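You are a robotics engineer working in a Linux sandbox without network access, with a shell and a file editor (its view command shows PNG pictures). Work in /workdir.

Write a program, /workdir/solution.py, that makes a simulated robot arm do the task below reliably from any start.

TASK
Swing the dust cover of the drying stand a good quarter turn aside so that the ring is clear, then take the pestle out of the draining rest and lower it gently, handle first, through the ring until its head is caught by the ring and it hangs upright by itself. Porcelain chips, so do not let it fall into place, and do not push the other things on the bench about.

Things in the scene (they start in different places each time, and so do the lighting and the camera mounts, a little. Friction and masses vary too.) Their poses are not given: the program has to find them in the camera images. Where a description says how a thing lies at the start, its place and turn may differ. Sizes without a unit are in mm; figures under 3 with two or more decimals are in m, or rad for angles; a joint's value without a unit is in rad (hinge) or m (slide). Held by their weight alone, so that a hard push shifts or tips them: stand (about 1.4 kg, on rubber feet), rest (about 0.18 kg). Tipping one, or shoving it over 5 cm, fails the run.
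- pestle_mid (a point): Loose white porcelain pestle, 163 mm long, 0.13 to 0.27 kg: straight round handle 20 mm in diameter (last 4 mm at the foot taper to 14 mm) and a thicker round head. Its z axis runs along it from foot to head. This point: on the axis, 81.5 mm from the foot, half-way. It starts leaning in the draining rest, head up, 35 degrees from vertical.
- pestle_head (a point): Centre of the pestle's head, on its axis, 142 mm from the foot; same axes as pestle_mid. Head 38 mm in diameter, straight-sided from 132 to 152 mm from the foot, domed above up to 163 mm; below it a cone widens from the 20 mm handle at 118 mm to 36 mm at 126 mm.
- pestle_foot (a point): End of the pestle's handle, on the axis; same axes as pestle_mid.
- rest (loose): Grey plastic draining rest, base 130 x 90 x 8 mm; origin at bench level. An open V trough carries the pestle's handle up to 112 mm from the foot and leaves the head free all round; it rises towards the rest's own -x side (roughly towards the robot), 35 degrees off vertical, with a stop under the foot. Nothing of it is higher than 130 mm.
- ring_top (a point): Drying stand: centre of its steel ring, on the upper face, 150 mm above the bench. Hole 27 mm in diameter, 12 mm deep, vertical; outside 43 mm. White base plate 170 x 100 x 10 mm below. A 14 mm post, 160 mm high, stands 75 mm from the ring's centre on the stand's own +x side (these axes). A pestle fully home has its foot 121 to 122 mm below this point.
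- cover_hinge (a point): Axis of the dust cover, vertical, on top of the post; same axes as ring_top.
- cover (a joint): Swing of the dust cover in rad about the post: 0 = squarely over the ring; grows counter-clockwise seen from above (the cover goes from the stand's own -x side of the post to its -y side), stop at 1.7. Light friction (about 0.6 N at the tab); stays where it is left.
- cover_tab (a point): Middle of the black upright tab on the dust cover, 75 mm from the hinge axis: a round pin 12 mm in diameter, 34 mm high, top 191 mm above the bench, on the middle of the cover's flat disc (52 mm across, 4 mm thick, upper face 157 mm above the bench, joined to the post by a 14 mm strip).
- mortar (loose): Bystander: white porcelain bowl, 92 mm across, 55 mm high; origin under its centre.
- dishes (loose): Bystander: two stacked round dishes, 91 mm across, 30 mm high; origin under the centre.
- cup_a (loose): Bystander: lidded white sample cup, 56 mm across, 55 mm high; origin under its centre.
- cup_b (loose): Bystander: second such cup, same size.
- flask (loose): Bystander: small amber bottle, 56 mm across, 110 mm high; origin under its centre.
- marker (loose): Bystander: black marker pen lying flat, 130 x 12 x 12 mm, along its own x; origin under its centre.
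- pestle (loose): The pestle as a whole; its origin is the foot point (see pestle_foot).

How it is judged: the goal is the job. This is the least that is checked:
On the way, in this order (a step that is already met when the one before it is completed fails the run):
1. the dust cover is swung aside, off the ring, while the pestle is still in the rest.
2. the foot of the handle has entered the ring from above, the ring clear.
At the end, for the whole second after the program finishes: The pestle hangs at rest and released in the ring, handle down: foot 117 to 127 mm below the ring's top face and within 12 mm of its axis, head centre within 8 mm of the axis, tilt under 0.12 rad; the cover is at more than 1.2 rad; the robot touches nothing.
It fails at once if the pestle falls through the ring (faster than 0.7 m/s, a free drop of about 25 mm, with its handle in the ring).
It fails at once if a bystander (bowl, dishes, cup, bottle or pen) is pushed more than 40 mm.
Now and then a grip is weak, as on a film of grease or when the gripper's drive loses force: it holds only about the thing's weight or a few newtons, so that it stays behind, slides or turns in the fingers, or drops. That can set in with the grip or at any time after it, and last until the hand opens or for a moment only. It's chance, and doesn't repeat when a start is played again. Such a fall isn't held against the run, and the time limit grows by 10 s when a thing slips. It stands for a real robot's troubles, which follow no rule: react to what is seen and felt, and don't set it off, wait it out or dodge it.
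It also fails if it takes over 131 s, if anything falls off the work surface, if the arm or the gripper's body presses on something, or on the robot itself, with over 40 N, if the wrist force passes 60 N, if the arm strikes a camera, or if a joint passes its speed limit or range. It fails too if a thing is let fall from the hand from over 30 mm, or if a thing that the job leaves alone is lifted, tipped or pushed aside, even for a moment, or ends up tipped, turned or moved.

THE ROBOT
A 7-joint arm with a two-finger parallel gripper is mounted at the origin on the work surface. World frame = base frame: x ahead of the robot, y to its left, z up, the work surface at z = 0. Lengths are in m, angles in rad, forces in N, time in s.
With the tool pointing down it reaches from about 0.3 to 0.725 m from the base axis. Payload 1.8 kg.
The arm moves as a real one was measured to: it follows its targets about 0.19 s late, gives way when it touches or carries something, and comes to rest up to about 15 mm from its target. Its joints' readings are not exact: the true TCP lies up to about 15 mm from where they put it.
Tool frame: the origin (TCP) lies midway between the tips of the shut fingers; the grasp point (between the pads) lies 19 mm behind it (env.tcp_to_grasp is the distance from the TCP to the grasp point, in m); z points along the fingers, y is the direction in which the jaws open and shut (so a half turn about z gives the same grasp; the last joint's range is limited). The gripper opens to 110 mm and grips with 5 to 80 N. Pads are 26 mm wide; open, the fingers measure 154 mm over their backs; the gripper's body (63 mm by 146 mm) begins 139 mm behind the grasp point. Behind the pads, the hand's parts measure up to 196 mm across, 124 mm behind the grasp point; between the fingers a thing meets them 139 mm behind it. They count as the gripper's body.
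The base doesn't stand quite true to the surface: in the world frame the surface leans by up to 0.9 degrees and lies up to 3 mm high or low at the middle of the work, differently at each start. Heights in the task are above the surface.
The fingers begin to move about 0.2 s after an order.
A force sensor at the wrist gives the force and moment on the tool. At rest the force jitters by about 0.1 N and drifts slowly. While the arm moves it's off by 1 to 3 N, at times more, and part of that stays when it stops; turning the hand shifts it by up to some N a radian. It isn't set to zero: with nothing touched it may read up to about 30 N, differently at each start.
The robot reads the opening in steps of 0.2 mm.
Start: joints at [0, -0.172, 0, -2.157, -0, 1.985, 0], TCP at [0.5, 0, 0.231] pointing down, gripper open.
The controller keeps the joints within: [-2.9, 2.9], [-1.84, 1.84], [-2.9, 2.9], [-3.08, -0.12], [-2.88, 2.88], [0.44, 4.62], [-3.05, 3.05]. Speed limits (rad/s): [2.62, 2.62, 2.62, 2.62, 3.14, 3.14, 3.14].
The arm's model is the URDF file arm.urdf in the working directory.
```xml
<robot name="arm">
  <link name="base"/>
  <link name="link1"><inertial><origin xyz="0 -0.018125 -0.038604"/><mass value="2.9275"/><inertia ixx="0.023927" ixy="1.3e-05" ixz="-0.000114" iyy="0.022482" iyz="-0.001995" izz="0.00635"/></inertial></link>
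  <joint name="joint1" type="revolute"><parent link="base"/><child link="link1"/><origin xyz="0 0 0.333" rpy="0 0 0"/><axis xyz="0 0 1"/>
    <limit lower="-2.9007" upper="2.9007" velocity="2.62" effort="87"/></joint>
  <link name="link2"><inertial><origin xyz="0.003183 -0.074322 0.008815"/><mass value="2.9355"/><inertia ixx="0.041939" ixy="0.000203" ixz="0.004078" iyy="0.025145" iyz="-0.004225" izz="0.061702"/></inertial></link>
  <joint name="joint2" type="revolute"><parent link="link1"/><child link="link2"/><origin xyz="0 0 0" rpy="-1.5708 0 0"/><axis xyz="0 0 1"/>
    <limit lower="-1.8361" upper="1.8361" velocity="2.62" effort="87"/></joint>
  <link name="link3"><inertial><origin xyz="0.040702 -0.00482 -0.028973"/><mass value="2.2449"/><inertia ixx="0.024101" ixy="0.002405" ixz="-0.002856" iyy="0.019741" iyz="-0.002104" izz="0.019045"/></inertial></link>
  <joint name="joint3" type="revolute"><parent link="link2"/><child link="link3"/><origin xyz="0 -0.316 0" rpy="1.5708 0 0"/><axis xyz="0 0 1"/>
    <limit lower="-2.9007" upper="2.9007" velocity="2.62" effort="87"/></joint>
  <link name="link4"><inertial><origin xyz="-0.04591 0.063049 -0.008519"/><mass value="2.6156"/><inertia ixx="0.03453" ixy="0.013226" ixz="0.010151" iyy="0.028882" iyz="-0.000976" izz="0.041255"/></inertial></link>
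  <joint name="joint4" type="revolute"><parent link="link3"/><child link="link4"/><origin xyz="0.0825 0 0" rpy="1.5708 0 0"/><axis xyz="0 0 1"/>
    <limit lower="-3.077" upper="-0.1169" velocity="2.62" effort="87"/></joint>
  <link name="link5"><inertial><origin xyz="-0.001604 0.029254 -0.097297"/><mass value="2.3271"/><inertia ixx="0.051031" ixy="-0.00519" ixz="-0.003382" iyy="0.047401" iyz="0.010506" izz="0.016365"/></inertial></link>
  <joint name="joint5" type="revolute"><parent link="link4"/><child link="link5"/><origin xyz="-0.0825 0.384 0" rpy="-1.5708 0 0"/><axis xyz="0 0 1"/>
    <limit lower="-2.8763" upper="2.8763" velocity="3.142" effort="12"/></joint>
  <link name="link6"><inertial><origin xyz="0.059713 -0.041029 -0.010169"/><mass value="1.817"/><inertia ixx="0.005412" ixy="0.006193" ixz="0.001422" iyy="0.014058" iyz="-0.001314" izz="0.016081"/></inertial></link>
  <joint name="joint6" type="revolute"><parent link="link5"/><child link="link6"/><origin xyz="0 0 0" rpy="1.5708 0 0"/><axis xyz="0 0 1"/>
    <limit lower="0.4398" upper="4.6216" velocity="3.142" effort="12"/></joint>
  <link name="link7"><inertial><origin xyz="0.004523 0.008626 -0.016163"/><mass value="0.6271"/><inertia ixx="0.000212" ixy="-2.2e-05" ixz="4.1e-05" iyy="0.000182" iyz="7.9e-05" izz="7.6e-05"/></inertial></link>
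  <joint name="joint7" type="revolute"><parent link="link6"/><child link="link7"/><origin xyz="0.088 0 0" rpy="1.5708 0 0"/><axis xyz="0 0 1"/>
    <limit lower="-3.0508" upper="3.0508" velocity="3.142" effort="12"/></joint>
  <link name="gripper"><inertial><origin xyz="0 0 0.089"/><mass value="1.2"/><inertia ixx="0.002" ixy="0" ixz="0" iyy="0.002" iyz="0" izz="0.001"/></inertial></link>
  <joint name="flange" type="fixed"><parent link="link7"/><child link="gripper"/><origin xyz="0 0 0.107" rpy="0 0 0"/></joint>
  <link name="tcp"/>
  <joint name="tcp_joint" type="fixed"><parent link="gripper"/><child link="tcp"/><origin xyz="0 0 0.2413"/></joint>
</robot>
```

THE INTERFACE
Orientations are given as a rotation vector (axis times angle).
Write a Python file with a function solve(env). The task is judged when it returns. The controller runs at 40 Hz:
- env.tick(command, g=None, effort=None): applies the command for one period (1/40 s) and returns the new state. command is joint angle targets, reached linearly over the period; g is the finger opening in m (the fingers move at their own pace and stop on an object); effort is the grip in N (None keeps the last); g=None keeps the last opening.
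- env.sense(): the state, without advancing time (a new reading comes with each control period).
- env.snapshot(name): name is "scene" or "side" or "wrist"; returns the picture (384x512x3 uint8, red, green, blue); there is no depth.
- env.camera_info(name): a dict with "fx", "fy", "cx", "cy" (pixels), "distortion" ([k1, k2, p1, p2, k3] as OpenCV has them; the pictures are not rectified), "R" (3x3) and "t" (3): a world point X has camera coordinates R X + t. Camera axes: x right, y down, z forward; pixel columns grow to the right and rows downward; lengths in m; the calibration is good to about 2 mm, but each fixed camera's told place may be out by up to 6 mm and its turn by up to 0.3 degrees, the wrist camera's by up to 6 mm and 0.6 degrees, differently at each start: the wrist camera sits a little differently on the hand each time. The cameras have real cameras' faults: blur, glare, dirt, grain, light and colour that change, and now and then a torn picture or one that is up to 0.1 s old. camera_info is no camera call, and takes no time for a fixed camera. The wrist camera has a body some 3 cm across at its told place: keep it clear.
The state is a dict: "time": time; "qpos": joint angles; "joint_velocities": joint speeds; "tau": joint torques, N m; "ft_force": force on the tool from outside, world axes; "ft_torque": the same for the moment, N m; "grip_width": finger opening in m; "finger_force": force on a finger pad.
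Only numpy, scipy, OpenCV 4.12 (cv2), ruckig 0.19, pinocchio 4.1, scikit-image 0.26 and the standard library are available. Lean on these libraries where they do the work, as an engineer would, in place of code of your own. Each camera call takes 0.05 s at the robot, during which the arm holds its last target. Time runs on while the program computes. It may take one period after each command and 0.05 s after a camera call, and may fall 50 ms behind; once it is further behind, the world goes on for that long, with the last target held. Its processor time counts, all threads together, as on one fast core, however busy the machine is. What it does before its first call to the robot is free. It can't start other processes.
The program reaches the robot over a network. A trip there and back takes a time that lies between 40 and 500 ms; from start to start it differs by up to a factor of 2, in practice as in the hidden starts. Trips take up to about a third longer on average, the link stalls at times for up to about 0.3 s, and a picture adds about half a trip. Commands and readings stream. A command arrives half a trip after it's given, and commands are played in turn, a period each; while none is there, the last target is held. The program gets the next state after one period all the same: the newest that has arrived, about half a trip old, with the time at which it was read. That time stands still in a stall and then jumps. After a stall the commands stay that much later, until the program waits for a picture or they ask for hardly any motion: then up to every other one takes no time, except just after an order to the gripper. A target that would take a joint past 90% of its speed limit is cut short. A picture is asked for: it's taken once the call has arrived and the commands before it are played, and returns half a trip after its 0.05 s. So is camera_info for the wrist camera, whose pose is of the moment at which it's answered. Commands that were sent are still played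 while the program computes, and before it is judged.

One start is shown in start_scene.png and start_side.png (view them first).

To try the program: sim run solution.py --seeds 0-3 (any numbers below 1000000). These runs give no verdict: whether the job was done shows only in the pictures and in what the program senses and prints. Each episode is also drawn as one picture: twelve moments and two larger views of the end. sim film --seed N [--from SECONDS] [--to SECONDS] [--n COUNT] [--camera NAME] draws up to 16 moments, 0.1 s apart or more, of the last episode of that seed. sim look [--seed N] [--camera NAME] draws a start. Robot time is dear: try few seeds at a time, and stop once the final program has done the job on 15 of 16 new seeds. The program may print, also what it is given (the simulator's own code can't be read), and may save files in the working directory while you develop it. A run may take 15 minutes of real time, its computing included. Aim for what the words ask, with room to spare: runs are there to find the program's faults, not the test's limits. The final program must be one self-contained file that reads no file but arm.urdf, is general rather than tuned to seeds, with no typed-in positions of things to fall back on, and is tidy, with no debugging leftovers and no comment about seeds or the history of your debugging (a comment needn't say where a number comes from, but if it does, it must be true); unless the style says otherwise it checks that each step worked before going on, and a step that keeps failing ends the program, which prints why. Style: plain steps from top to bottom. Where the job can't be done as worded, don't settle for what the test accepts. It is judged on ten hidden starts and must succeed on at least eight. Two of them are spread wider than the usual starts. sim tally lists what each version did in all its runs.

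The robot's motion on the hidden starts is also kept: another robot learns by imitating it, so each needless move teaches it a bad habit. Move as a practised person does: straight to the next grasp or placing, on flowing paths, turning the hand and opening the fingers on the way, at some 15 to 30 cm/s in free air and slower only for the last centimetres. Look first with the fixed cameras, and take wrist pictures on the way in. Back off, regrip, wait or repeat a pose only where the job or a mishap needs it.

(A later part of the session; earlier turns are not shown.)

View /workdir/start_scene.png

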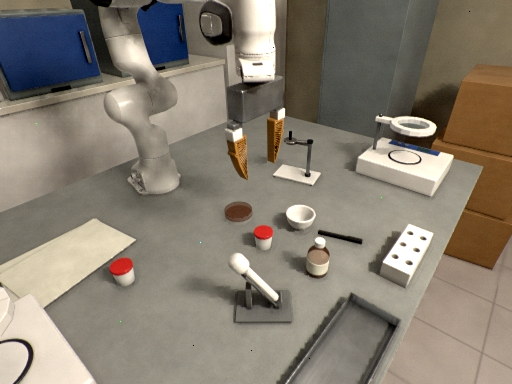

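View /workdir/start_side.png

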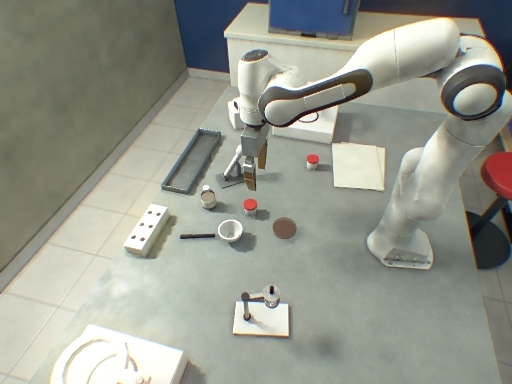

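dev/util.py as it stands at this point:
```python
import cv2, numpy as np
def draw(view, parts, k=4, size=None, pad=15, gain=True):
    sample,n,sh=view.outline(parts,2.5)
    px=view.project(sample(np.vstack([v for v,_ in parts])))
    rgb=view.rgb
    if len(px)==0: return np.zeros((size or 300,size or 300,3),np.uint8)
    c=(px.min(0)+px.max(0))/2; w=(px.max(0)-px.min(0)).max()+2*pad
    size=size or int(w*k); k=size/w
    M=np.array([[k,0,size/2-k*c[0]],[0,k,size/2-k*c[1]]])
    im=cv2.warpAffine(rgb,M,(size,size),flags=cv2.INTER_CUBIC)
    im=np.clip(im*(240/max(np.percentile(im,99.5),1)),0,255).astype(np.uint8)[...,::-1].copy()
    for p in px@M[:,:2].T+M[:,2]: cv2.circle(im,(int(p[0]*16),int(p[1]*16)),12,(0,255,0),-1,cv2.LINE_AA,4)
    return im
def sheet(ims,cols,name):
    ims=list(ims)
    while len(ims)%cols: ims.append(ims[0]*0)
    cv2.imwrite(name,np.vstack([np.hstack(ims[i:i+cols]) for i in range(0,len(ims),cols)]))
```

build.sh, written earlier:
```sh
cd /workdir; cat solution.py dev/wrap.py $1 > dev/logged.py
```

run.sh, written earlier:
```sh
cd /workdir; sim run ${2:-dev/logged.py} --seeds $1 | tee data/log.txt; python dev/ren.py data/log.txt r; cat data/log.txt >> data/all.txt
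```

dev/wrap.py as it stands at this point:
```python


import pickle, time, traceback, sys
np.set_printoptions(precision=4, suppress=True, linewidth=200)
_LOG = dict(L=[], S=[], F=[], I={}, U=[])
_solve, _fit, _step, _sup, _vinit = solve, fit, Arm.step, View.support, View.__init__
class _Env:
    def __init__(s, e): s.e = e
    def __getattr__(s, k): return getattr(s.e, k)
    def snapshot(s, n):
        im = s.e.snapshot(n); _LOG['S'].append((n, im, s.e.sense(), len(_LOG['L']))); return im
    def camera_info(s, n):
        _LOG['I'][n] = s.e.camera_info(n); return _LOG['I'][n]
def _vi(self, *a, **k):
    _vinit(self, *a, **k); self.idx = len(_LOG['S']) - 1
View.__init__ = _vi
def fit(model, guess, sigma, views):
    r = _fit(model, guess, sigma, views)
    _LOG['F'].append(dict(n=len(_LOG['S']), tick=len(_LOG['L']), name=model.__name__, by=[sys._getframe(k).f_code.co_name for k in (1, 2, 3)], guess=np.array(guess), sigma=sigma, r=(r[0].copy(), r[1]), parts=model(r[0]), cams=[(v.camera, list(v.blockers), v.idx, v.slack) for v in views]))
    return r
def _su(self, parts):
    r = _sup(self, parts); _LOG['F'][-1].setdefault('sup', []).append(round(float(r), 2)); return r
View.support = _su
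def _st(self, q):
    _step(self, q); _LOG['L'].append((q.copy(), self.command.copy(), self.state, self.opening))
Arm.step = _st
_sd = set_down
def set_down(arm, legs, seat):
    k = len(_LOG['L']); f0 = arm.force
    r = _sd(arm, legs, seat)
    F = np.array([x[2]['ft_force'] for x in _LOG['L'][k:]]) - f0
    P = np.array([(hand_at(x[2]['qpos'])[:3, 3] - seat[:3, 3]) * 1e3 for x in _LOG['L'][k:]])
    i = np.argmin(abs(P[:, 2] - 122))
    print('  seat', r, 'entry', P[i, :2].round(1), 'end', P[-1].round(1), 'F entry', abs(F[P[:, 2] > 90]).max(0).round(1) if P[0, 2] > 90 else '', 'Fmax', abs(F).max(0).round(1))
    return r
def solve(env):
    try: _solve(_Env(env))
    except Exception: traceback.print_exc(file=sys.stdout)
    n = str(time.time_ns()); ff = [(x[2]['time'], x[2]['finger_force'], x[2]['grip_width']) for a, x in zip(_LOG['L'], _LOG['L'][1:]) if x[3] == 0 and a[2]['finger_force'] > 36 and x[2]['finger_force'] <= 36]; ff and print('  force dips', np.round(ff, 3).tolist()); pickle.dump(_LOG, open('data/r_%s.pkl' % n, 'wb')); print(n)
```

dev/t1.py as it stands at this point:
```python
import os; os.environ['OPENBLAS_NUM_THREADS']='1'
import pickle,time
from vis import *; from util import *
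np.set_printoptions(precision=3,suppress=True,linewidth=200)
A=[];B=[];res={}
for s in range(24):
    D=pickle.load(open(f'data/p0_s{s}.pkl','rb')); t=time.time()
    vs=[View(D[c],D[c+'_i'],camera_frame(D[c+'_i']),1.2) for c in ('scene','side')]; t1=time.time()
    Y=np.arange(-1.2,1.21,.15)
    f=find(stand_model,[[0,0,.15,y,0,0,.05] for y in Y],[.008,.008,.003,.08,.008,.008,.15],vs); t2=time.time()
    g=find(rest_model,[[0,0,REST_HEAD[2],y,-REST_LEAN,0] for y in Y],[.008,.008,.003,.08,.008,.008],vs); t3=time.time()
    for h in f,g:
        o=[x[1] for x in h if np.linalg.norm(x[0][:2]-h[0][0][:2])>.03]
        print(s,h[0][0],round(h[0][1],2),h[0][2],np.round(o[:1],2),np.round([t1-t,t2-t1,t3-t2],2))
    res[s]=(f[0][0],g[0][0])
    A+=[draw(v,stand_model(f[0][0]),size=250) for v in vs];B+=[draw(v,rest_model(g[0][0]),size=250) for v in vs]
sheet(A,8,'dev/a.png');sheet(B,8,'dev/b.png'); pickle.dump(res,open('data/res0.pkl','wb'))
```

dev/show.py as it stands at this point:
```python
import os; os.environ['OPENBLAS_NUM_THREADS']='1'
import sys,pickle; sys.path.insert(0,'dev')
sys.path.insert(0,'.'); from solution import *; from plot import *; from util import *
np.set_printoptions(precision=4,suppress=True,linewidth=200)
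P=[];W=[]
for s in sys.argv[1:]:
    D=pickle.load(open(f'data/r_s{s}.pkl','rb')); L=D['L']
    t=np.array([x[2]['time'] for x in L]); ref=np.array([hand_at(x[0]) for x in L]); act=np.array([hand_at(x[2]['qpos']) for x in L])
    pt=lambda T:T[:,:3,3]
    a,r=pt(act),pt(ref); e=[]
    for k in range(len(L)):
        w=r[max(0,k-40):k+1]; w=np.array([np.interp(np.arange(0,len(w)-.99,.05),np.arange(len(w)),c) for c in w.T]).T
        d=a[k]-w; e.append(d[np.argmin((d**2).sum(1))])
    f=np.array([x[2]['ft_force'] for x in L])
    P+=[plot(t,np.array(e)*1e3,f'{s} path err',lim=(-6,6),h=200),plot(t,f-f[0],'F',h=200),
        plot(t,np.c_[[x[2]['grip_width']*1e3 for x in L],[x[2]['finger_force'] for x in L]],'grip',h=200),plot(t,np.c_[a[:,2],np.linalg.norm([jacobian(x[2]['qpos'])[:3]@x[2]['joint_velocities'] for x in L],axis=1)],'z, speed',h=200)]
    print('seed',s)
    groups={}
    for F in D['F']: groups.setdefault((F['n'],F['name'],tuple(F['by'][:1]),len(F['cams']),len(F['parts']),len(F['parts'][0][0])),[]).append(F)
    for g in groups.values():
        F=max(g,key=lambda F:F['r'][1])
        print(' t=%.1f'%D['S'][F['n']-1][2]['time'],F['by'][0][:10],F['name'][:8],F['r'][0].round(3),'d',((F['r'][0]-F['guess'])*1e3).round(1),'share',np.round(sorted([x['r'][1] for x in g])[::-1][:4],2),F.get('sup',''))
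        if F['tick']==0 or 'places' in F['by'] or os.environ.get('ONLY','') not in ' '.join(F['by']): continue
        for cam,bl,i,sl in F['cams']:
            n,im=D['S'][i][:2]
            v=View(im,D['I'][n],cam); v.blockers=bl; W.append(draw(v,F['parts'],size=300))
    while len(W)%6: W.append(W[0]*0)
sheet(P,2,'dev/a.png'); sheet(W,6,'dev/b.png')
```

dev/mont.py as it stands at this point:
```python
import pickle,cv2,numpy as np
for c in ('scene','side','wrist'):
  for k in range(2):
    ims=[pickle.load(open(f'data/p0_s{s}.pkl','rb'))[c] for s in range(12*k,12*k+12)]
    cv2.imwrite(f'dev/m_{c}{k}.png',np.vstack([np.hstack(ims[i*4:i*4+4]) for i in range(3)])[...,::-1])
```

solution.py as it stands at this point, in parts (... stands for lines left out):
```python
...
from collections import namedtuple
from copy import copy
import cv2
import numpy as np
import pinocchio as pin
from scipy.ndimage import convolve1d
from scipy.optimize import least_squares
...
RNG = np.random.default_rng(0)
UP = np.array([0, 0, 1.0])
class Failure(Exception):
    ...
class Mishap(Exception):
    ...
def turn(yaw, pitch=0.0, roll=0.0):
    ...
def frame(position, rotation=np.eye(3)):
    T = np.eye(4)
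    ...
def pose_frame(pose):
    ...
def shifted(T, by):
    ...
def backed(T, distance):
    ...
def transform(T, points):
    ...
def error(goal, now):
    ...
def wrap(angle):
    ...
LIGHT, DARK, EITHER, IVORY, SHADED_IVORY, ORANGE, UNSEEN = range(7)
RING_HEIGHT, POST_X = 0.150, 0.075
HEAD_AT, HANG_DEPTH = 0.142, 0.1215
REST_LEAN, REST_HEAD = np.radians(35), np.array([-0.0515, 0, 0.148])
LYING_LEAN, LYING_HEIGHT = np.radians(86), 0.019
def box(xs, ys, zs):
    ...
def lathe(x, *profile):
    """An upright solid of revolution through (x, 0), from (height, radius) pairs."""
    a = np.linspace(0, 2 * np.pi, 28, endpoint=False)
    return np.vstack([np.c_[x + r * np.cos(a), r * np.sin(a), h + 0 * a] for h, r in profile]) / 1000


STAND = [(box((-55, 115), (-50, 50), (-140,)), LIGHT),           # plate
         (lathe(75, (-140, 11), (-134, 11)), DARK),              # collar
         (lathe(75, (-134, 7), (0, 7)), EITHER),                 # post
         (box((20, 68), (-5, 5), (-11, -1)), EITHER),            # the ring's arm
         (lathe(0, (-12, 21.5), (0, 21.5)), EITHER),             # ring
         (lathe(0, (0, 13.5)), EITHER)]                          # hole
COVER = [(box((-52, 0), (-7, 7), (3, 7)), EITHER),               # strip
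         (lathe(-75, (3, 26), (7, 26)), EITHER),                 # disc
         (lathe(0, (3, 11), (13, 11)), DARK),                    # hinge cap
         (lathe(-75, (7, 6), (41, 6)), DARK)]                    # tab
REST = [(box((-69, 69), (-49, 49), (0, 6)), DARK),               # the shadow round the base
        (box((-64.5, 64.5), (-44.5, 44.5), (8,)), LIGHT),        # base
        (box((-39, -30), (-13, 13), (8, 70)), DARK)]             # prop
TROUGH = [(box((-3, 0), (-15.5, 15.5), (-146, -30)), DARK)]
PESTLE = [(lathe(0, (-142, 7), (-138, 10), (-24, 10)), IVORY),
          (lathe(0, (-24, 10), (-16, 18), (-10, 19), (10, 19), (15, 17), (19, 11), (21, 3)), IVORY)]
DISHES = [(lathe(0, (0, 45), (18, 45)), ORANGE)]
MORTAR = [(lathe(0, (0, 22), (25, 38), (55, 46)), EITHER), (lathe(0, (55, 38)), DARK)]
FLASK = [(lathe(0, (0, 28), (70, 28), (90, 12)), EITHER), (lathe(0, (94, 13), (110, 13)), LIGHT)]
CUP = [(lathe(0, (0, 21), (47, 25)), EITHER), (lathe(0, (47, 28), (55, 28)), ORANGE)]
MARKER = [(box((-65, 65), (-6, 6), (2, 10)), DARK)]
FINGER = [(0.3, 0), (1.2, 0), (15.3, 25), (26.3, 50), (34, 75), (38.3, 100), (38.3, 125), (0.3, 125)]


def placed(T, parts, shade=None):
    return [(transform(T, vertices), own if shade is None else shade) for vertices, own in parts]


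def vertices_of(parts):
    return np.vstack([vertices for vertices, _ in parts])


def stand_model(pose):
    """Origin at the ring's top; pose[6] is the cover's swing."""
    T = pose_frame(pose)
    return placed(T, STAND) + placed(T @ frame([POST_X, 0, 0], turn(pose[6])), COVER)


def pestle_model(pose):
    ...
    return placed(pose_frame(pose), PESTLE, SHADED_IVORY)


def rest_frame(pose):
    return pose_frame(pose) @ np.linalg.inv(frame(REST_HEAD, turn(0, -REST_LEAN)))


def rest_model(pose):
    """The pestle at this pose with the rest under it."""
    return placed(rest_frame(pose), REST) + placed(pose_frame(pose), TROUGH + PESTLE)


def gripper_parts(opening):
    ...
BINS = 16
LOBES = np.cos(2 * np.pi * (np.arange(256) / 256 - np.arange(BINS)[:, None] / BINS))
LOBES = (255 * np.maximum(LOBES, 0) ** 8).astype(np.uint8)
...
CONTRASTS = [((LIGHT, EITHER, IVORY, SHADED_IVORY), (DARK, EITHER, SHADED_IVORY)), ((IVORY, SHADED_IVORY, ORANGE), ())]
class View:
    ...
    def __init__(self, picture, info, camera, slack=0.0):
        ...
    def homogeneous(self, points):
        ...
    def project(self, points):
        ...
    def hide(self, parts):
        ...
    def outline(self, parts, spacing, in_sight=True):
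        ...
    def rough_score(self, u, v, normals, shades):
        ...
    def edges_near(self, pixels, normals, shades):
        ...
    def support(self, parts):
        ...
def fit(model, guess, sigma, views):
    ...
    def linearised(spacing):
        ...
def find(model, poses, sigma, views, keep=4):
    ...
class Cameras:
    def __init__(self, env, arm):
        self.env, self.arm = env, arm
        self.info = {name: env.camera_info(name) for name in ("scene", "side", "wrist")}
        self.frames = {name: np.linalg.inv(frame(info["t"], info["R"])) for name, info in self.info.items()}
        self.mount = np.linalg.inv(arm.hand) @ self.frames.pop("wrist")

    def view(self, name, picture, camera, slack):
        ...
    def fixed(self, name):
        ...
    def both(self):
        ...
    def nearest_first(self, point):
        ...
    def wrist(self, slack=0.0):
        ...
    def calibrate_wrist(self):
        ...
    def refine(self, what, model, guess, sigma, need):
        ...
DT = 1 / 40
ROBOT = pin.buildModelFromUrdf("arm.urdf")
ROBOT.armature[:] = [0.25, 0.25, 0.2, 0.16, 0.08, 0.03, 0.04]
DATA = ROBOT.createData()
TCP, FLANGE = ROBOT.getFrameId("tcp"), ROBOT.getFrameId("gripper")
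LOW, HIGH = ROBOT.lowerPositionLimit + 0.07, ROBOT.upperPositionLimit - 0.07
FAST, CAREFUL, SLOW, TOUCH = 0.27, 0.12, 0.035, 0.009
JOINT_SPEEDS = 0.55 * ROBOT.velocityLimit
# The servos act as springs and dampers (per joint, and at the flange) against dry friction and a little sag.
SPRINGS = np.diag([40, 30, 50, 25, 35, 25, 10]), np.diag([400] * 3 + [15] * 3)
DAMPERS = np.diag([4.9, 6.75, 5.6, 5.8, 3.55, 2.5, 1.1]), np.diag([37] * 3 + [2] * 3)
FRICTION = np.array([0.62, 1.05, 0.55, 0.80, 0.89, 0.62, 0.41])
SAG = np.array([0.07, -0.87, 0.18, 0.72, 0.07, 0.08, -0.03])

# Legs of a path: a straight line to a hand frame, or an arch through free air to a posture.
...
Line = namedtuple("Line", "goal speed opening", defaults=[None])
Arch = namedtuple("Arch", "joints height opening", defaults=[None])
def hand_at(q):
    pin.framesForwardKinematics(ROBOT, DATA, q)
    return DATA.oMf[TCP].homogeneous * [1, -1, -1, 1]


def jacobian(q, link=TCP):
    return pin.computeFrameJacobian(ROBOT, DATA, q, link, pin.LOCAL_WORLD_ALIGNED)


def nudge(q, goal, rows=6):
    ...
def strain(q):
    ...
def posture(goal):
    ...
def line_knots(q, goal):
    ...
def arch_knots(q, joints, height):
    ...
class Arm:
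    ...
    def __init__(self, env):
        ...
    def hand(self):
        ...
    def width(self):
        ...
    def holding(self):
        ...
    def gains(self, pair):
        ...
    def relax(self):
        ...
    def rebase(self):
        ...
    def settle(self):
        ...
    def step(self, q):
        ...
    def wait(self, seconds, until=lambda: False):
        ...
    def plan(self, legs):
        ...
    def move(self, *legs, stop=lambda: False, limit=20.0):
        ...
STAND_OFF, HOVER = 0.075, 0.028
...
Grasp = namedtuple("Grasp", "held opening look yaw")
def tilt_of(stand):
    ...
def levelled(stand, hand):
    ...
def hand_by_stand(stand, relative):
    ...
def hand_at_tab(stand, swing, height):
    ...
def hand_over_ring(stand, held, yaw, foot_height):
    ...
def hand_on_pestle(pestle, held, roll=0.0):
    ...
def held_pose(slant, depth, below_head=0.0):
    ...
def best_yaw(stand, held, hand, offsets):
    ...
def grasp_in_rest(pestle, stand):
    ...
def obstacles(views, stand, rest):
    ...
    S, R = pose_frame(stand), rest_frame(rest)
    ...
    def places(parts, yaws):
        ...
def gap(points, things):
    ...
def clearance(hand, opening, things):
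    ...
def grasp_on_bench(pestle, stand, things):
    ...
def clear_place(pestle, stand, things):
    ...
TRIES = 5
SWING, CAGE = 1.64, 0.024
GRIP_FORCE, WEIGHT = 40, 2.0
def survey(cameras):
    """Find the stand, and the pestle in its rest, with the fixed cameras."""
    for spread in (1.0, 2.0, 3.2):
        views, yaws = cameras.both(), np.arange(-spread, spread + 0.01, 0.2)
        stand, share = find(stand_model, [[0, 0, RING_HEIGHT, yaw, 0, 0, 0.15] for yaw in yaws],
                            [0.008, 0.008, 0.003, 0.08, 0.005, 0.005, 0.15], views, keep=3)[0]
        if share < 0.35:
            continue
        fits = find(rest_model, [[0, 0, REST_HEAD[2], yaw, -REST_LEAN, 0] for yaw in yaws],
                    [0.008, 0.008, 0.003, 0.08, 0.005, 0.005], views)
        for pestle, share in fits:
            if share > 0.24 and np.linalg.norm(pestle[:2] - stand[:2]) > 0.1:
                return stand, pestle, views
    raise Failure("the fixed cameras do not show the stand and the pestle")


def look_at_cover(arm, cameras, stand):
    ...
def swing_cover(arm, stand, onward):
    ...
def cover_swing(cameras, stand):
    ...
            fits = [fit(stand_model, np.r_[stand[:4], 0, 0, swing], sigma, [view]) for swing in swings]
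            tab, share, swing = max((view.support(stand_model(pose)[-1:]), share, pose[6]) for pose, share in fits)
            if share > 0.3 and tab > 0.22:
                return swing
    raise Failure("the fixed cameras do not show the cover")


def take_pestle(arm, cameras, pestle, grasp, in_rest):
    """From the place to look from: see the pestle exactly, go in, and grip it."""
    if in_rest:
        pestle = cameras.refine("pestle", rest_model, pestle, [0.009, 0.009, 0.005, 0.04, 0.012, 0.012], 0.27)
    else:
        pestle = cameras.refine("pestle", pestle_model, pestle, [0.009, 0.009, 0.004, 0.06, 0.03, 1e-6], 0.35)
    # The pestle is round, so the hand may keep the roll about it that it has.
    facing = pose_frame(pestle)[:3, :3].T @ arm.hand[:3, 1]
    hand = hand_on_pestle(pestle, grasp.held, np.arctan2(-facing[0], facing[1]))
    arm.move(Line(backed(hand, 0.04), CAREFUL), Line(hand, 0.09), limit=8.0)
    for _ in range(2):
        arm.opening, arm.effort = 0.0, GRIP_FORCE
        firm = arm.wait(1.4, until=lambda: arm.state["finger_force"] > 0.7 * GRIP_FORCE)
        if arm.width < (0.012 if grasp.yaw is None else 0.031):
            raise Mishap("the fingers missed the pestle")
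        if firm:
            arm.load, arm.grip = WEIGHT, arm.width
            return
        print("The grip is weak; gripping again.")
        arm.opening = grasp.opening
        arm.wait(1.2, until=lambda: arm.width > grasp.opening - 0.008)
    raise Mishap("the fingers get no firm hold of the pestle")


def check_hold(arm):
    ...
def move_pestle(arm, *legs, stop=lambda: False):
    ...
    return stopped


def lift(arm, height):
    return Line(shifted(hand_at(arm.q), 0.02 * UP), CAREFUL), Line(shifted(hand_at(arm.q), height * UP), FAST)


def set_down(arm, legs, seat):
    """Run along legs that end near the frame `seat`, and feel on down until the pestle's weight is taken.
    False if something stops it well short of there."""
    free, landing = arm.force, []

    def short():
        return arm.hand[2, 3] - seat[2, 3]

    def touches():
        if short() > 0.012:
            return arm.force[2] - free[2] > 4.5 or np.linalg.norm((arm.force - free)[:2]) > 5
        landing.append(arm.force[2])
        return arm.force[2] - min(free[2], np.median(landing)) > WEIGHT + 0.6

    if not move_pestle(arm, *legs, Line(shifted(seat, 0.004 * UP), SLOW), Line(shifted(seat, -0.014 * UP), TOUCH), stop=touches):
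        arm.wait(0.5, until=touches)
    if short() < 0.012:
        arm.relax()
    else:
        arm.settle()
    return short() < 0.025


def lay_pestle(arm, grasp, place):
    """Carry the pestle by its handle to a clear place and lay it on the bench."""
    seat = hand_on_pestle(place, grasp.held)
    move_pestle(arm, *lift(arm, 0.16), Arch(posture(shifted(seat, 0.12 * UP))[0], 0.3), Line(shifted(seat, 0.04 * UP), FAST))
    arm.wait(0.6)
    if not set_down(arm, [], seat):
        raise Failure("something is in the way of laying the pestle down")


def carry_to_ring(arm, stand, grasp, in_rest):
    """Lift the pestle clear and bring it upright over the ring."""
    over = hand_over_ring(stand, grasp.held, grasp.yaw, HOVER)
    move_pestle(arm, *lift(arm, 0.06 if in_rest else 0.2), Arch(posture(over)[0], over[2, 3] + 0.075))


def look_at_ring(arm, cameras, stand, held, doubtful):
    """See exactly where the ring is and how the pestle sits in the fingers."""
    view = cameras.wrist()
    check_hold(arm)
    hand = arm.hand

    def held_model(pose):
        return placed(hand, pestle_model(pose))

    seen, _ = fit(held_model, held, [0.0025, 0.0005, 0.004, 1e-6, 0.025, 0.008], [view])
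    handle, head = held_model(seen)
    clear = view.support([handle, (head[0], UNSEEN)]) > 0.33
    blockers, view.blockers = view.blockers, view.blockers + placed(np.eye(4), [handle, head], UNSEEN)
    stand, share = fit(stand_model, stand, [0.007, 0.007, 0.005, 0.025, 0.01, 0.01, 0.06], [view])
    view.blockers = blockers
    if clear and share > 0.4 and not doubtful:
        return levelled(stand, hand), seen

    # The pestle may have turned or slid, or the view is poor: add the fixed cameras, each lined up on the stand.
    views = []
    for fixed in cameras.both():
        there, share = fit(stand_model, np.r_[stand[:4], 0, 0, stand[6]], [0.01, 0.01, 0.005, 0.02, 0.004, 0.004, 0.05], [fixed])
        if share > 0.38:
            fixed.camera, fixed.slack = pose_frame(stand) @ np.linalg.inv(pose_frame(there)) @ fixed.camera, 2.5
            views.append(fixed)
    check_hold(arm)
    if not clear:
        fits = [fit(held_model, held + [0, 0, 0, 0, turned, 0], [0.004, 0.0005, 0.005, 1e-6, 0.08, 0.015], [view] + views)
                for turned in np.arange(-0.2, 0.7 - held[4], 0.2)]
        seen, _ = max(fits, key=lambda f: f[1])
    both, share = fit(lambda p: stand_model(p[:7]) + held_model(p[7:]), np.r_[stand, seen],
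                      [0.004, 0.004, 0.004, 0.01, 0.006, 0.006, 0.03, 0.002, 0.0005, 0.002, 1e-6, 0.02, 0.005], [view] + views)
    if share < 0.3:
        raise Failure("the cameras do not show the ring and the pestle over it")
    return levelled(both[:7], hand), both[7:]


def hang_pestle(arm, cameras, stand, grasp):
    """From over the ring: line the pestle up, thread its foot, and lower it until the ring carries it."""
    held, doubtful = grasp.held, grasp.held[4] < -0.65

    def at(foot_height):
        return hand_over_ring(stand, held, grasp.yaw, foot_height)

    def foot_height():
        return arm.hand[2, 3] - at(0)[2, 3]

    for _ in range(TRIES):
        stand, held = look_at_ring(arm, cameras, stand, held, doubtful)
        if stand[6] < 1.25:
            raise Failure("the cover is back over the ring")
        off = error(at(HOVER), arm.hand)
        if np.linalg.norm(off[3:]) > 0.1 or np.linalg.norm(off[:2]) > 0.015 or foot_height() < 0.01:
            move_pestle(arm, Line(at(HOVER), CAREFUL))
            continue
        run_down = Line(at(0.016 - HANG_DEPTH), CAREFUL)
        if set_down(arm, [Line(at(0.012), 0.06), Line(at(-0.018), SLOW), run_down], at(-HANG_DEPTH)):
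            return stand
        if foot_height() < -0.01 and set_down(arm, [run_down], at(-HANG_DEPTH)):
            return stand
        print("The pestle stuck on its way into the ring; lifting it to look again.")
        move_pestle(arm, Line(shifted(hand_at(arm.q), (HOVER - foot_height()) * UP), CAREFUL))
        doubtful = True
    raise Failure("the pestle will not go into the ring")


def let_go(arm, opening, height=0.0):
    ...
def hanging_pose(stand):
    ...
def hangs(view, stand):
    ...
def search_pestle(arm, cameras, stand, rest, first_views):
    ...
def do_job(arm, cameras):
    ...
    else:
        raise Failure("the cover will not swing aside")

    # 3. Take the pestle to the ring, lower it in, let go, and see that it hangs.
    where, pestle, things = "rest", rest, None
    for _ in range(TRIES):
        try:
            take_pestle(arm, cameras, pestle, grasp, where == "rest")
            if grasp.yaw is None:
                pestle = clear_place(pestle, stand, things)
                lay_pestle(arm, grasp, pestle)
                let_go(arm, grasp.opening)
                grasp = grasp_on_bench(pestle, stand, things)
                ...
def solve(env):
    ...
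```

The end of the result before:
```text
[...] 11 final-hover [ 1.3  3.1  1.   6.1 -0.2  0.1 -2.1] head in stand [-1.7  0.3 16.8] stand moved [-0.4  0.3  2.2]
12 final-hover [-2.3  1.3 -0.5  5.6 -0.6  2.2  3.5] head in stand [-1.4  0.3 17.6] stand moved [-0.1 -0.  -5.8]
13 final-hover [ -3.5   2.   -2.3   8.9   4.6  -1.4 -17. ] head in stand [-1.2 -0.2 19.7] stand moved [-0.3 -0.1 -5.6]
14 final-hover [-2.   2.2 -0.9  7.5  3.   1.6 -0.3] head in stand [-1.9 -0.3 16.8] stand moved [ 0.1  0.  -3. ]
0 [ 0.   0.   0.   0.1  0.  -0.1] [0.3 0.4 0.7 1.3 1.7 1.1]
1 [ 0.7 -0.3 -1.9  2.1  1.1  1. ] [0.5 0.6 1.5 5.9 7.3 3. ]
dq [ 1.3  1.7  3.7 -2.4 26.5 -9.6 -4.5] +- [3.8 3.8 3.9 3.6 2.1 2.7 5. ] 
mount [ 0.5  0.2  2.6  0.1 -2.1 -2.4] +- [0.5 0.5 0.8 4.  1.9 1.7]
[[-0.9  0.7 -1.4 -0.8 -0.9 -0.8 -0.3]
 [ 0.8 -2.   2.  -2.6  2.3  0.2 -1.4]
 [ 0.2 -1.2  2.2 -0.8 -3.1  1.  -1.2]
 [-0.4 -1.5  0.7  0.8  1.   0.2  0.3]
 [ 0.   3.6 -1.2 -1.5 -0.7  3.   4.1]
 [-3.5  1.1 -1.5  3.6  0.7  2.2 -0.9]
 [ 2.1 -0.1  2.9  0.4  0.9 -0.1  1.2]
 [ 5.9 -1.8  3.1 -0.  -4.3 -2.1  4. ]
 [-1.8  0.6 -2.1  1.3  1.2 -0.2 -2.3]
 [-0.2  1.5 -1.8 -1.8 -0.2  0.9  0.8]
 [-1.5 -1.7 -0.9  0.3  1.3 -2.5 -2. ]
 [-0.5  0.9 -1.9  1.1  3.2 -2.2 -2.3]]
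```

```bash
cd /workdir; python - <<'E'
s=open('solution.py').read()
def R(a,b):
    global s
    assert s.count(a)>=1,a
    s=s.replace(a,b)
R("pin.framesForwardKinematics(ROBOT, DATA, q)","pin.framesForwardKinematics(ROBOT, DATA, q + READING_ERROR)")
R("pin.computeFrameJacobian(ROBOT, DATA, q, link","pin.computeFrameJacobian(ROBOT, DATA, q + READING_ERROR, link")
R("# The servos act as","# True joint angles less their readings: the part that is the same at every start.\nREADING_ERROR = np.array([0.001, 0.002, 0.003, -0.002, 0.026, -0.010, -0.004])\n# The servos act as")
R('''self.mount = np.linalg.inv(arm.hand) @ self.frames.pop("wrist")''','''self.mount = np.linalg.inv(hand_at(arm.q - READING_ERROR)) @ self.frames.pop("wrist")''')
R("(-142, 7), (-138, 10), (-24, 10)), IVORY","(-142, 7), (-138, 9.8), (-24, 9.8)), IVORY")
R("(-24, 10), (-16, 18), (-10, 19), (10, 19), (15, 17), (19, 11), (21, 3))","(-24, 9.8), (-16, 17.7), (-10, 18.7), (10, 18.7), (15, 16.7), (19, 10.8), (20.8, 3))")
R("FINGER = [(0.3, 0), (1.2, 0), (15.3, 25), (26.3, 50), (34, 75), (38.3, 100), (38.3, 125), (0.3, 125)]","FINGER = [(0.3, 2), (1.2, 2), (15.3, 27), (26.3, 52), (34, 77), (38.3, 102), (38.3, 127), (0.3, 127)]")
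a=s.index("def take_pestle("); b=s.index("def set_down(")
s=s[:a]+'''def go_in(arm, cameras, pestle, grasp, in_rest):
    """From the place to look from: see the pestle exactly and bring the fingers round it."""
    if in_rest:
        pestle = cameras.refine("pestle", rest_model, pestle, [0.007, 0.007, 0.005, 0.04, 0.01, 0.01], 0.27)
    else:
        pestle = cameras.refine("pestle", pestle_model, pestle, [0.008, 0.008, 0.004, 0.06, 0.03, 1e-6], 0.35)
    # The pestle is round, so the hand may keep the roll about it that it has.
    facing = pose_frame(pestle)[:3, :3].T @ arm.hand[:3, 1]
    hand = hand_on_pestle(pestle, grasp.held, np.arctan2(-facing[0], facing[1]))
    arm.move(Line(backed(hand, 0.04), CAREFUL), Line(hand, 0.09), limit=8.0)


def check_hold(arm):
    if not arm.holding:
        raise Mishap("the pestle slipped out of the fingers")


def move_pestle(arm, *legs, stop=lambda: False):
    stopped = arm.move(*legs, stop=lambda: not arm.holding or stop(), limit=30.0)
    check_hold(arm)
    return stopped


def grip_and_carry(arm, grasp, rise, *onward):
    """Grip, lift straight up by `rise` and go on along the legs. A grip felt to be weak at lift-off is renewed."""
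    start = hand_at(arm.q)

    def weak_at_lift_off():
        return arm.state["finger_force"] < 0.3 * GRIP_FORCE and hand_at(arm.q)[2, 3] - start[2, 3] < 0.014

    for _ in range(3):
        arm.opening, arm.effort = 0.0, GRIP_FORCE
        firm = arm.wait(1.4, until=lambda: arm.state["finger_force"] > 0.7 * GRIP_FORCE)
        if arm.width < (0.012 if grasp.yaw is None else 0.031):
            raise Mishap("the fingers missed the pestle")
        if firm:
            arm.load, arm.grip = WEIGHT, arm.width
            lift = Line(shifted(start, 0.014 * UP), 0.05), Line(shifted(start, rise * UP), FAST)
            if not move_pestle(arm, *lift, *onward, stop=weak_at_lift_off):
                return
            move_pestle(arm, Line(start, 0.06))
        print("The grip is weak; gripping again.")
        arm.opening, arm.load = grasp.opening, 0.0
        arm.wait(1.2, until=lambda: arm.width > grasp.opening - 0.008)
    raise Mishap("the fingers get no firm hold of the pestle")


'''+s[b:]
a=s.index("def lay_pestle("); b=s.index("def look_at_ring(")
s=s[:a]+'''def lay_pestle(arm, grasp, place):
    """Carry the pestle by its handle to a clear place and lay it on the bench."""
    seat = hand_on_pestle(place, grasp.held)
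    grip_and_carry(arm, grasp, 0.16, Arch(posture(shifted(seat, 0.14 * UP))[0], 0.3), Line(shifted(seat, 0.03 * UP), 0.2))
    arm.settle()
    if not set_down(arm, [], seat):
        raise Failure("something is in the way of laying the pestle down")


def carry_to_ring(arm, stand, grasp, in_rest):
    """Lift the pestle clear and bring it upright over the ring."""
    over = hand_over_ring(stand, grasp.held, grasp.yaw, HOVER)
    grip_and_carry(arm, grasp, 0.06 if in_rest else 0.2, Arch(posture(over)[0], over[2, 3] + 0.075))


'''+s[b:]
R("take_pestle(arm,","go_in(arm,")
open('solution.py','w').write(s)
s=open('dev/wrap.py').read()
s=s.replace("    n = str(time","""    try:
        if os.environ.get('X') or True:
            for nm in ('scene', 'side'): _Env(env).snapshot(nm)
    except Exception: pass
    n = str(time""").replace("import pickle,","import os, pickle,")
open('dev/wrap.py','w').write(s)
E
cat > dev/moved.py <<'E'
import os; os.environ['OPENBLAS_NUM_THREADS']='1'
import sys,pickle; sys.path.insert(0,'dev'); sys.path.insert(0,'.')
from solution import *; from util import *
np.set_printoptions(precision=1,suppress=True,linewidth=200)
W=[]
for s in sys.argv[1:]:
    D=pickle.load(open(f'data/r_s{s}.pkl','rb')); F=D['F']; I=D['I']
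    best=lambda n:max([f for f in F if f['tick']==0 and f['name']==n],key=lambda f:f['r'][1])['r'][0]
    st0,re0=best('stand_model'),best('rest_model'); out=[]
    for p,model in ((re0,lambda p:rest_model(p)[:3]),(st0[:6],lambda p:placed(pose_frame(p),STAND[:3]))):
        n='scene' if p[1]<0 else 'side'; cam=np.linalg.inv(frame(I[n]['t'],I[n]['R'])); ims=[x[1] for x in D['S'] if x[0]==n]
        v0,v1=[View(im,I[n],cam) for im in (ims[0],ims[-1])]; sg=[.005,.005,1e-6,.03,1e-6,1e-6]
        a=fit(model,p,sg,[v0])[0]; b=fit(model,a,sg,[v1])[0]; out.append(((b-a)*1e3)[[0,1,3]])
    w=[x[1] for x in D['S'] if x[0]=='wrist'][-1]; sc=[x[1] for x in D['S'] if x[0]=='scene']
    g=lambda im:np.clip(im*(235/np.percentile(im,99)),0,255).astype(np.uint8)[...,::-1]
    W+=[np.hstack([g(sc[0][120:350,90:420]),g(sc[-1][120:350,90:420]),g(w[30:260,130:400])])]
    h=[f for f in F if f['name']=='held_model']; c=[f for f in F if f['name']=='stand_model' and 'look_at_ring' in f['by']]
    print(s,'rest',out[0],'stand',out[1],'held',h[-1]['r'][0][[0,1,2,4,5]]*1e3 if h else '',h[-1].get('sup') if h else '','stand d',(c[0]['r'][0]-c[0]['guess'])[:4]*1e3 if c else '','cover %.2f'%c[-1]['r'][0][6] if c else '', 'rest d',[((f['r'][0]-f['guess'])[:3]*1e3,round(float(f['r'][1]),2)) for f in F if f['name']=='rest_model' and f['tick']][:1])
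sheet(W,2,'dev/c.png')
E
python - <<'E'
import os; os.environ['OPENBLAS_NUM_THREADS']='1'
import pickle,sys; sys.path.insert(0,'.')
from solution import *
np.set_printoptions(precision=1,suppress=True)
P=[]
for s in range(24):
    D=pickle.load(open(f'data/p0_s{s}.pkl','rb')); I=D['wrist_i']; m=np.linalg.inv(hand_at(D['s']['qpos']-READING_ERROR))@np.linalg.inv(frame(I['t'],I['R']))
    parts=placed(np.linalg.inv(m),gripper_parts(.1105)); p,sh=fit(lambda p:placed(pose_frame(p),parts),np.zeros(6),[.003]*3+[.004]*3,[View(D['wrist'],I,np.eye(4))]); P.append(np.r_[p*1e3,sh*100])
print(np.mean(P,0),np.std(P,0),np.min(P,0),np.max(P,0))
E
sh dev/build.sh; sh dev/run.sh 15-20 | grep -v drawn; python dev/moved.py 15 16 17 18 19 20; sim tally | tail -2
```

View /workdir/dev/c.png

```text
[-0.8  1.5 -0.1  1.7  0.6  0.7 65.1] [2.2 2.2 3.  4.  3.6 2.6 5. ] [-5.6 -3.9 -5.  -6.5 -6.4 -4.3 56.1] [ 2.4  4.4  5.6  7.9  9.5  6.3 74.4]
seed 15: ran (27.7 s, 1.07 s of it while the program computed)
  peaks (forces smoothed over 0.04 s; joint_speed as a share of its limit): {'wrist_N': 4.88, 'joint_speed': 0.5}
  printed:
      seat True entry [ 0.1 -0.2] end [-0.4  0.1 -0.9] F entry [0.9 0.5 1.8] Fmax [1.  2.  3.7]
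    The cover is aside and the pestle hangs in the ring.
    1799222017525523984
seed 16: ran (23.65 s, 1.07 s of it while the program computed)
  peaks (forces smoothed over 0.04 s; joint_speed as a share of its limit): {'wrist_N': 5.07, 'joint_speed': 0.52}
  printed:
      seat True entry [-0.3 -0.2] end [-1.1 -1.6 -2.1] F entry [0.7 0.7 1.3] Fmax [0.9 1.2 4. ]
    The cover is aside and the pestle hangs in the ring.
      force dips [[12.208, 27.644, 0.034]]
    1799222022766290282
seed 17: ran (24.89 s, 1.18 s of it while the program computed)
  peaks (forces smoothed over 0.04 s; joint_speed as a share of its limit): {'wrist_N': 4.47, 'joint_speed': 0.49}
  printed:
      seat True entry [-0.1 -0.2] end [-0.4 -0.1  0.1] F entry [0.9 0.9 1. ] Fmax [1.2 1.3 3.8]
    The cover is aside and the pestle hangs in the ring.
    1799222014137835441
seed 18: ran (24.39 s, 1.02 s of it while the program computed)
  peaks (forces smoothed over 0.04 s; joint_speed as a share of its limit): {'wrist_N': 4.67, 'joint_speed': 0.54}
  printed:
      seat True entry [ 0.2 -0.1] end [ 0.9  0.2 -2. ] F entry [0.7 0.9 1.1] Fmax [1.  1.2 4.1]
    The cover is aside and the pestle hangs in the ring.
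    1799222016914507165
seed 19: ran (22.61 s, 1.07 s of it while the program computed)
  peaks (forces smoothed over 0.04 s; joint_speed as a share of its limit): {'wrist_N': 5.04, 'joint_speed': 0.53}
  printed:
      seat True entry [-0.1  0.7] end [-1.3  1.2 -4.9] F entry [1.  0.7 0.8] Fmax [1.  1.  3.9]
    The cover is aside and the pestle hangs in the ring.
    1799222098071663336
seed 20: ran (25.42 s, 0.96 s of it while the program computed)
  peaks (forces smoothed over 0.04 s; joint_speed as a share of its limit): {'wrist_N': 4.66, 'joint_speed': 0.52}
  printed:
      seat True entry [-0.6 -0.1] end [ 0.3 -0.1 -0.4] F entry [0.7 0.6 1.1] Fmax [0.9 0.7 3.8]
    The cover is aside and the pestle hangs in the ring.
    1799222093534536641
6 run
15 rest [-0.2  1.4 -8.9] stand [ 0.3 -0.2  0.4] held [   0.5    0.7   12.3 -208.7   -2.7] [0.62] stand d [-2.2 -0.9  2.  -0.7] cover 1.56 rest d [(array([ 3.4, -2.1, -0.9]), 0.53)]
16 rest [-0.7 -0.1 -1.8] stand [-0.2 -0.   2.3] held [  -0.     0.1   12.  -187.4   -6.8] [0.45] stand d [-0.3 -2.2  2.2 -1.6] cover 1.60 rest d [(array([ 6.6, -7.9, -5.9]), 0.43)]
17 rest [ -0.1   2.8 -20.7] stand [-0.2  0.1 -1.4] held [   0.6    0.2   17.7 -210.6   -2. ] [0.63] stand d [-0.2  0.4  0.1 -2.7] cover 1.59 rest d [(array([ 4. ,  5. , -7.4]), 0.47)]
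18 rest [ 0.2 -0.4  5.1] stand [ 0.1 -0.   1.5] held [  -1.     0.1   10.7 -214.8   -0.7] [0.72] stand d [ 1.4 -2.   1.8 -1.8] cover 1.56 rest d [(array([ 9.2, -0.2, -0.5]), 0.54)]
19 rest [0.  0.1 0.5] stand [ 0.4  0.  -0.6] held [  -1.2    0.2   12.3 -181.6   -4.6] [0.56] stand d [ 0.9 -0.2  2.  -2.3] cover 1.59 rest d [(array([ 8.3, -6.3, -7.5]), 0.44)]
20 rest [ -0.7   1.3 -13.3] stand [-0.   0.1 -1.2] held [   1.5    0.7   16.  -214.    -8.1] [0.65] stand d [-1.3 -3.4  0.6 -1. ] cover 1.61 rest d [(array([ 6.8, -3.9, -4.3]), 0.4)]
version 8, dev/logged.py: 6 runs, on seeds 15-20; peak wrist force 5 N, highest fall 0 mm, largest shift of a thing to be left alone 2 mm
The program as it stands hasn't run.
```

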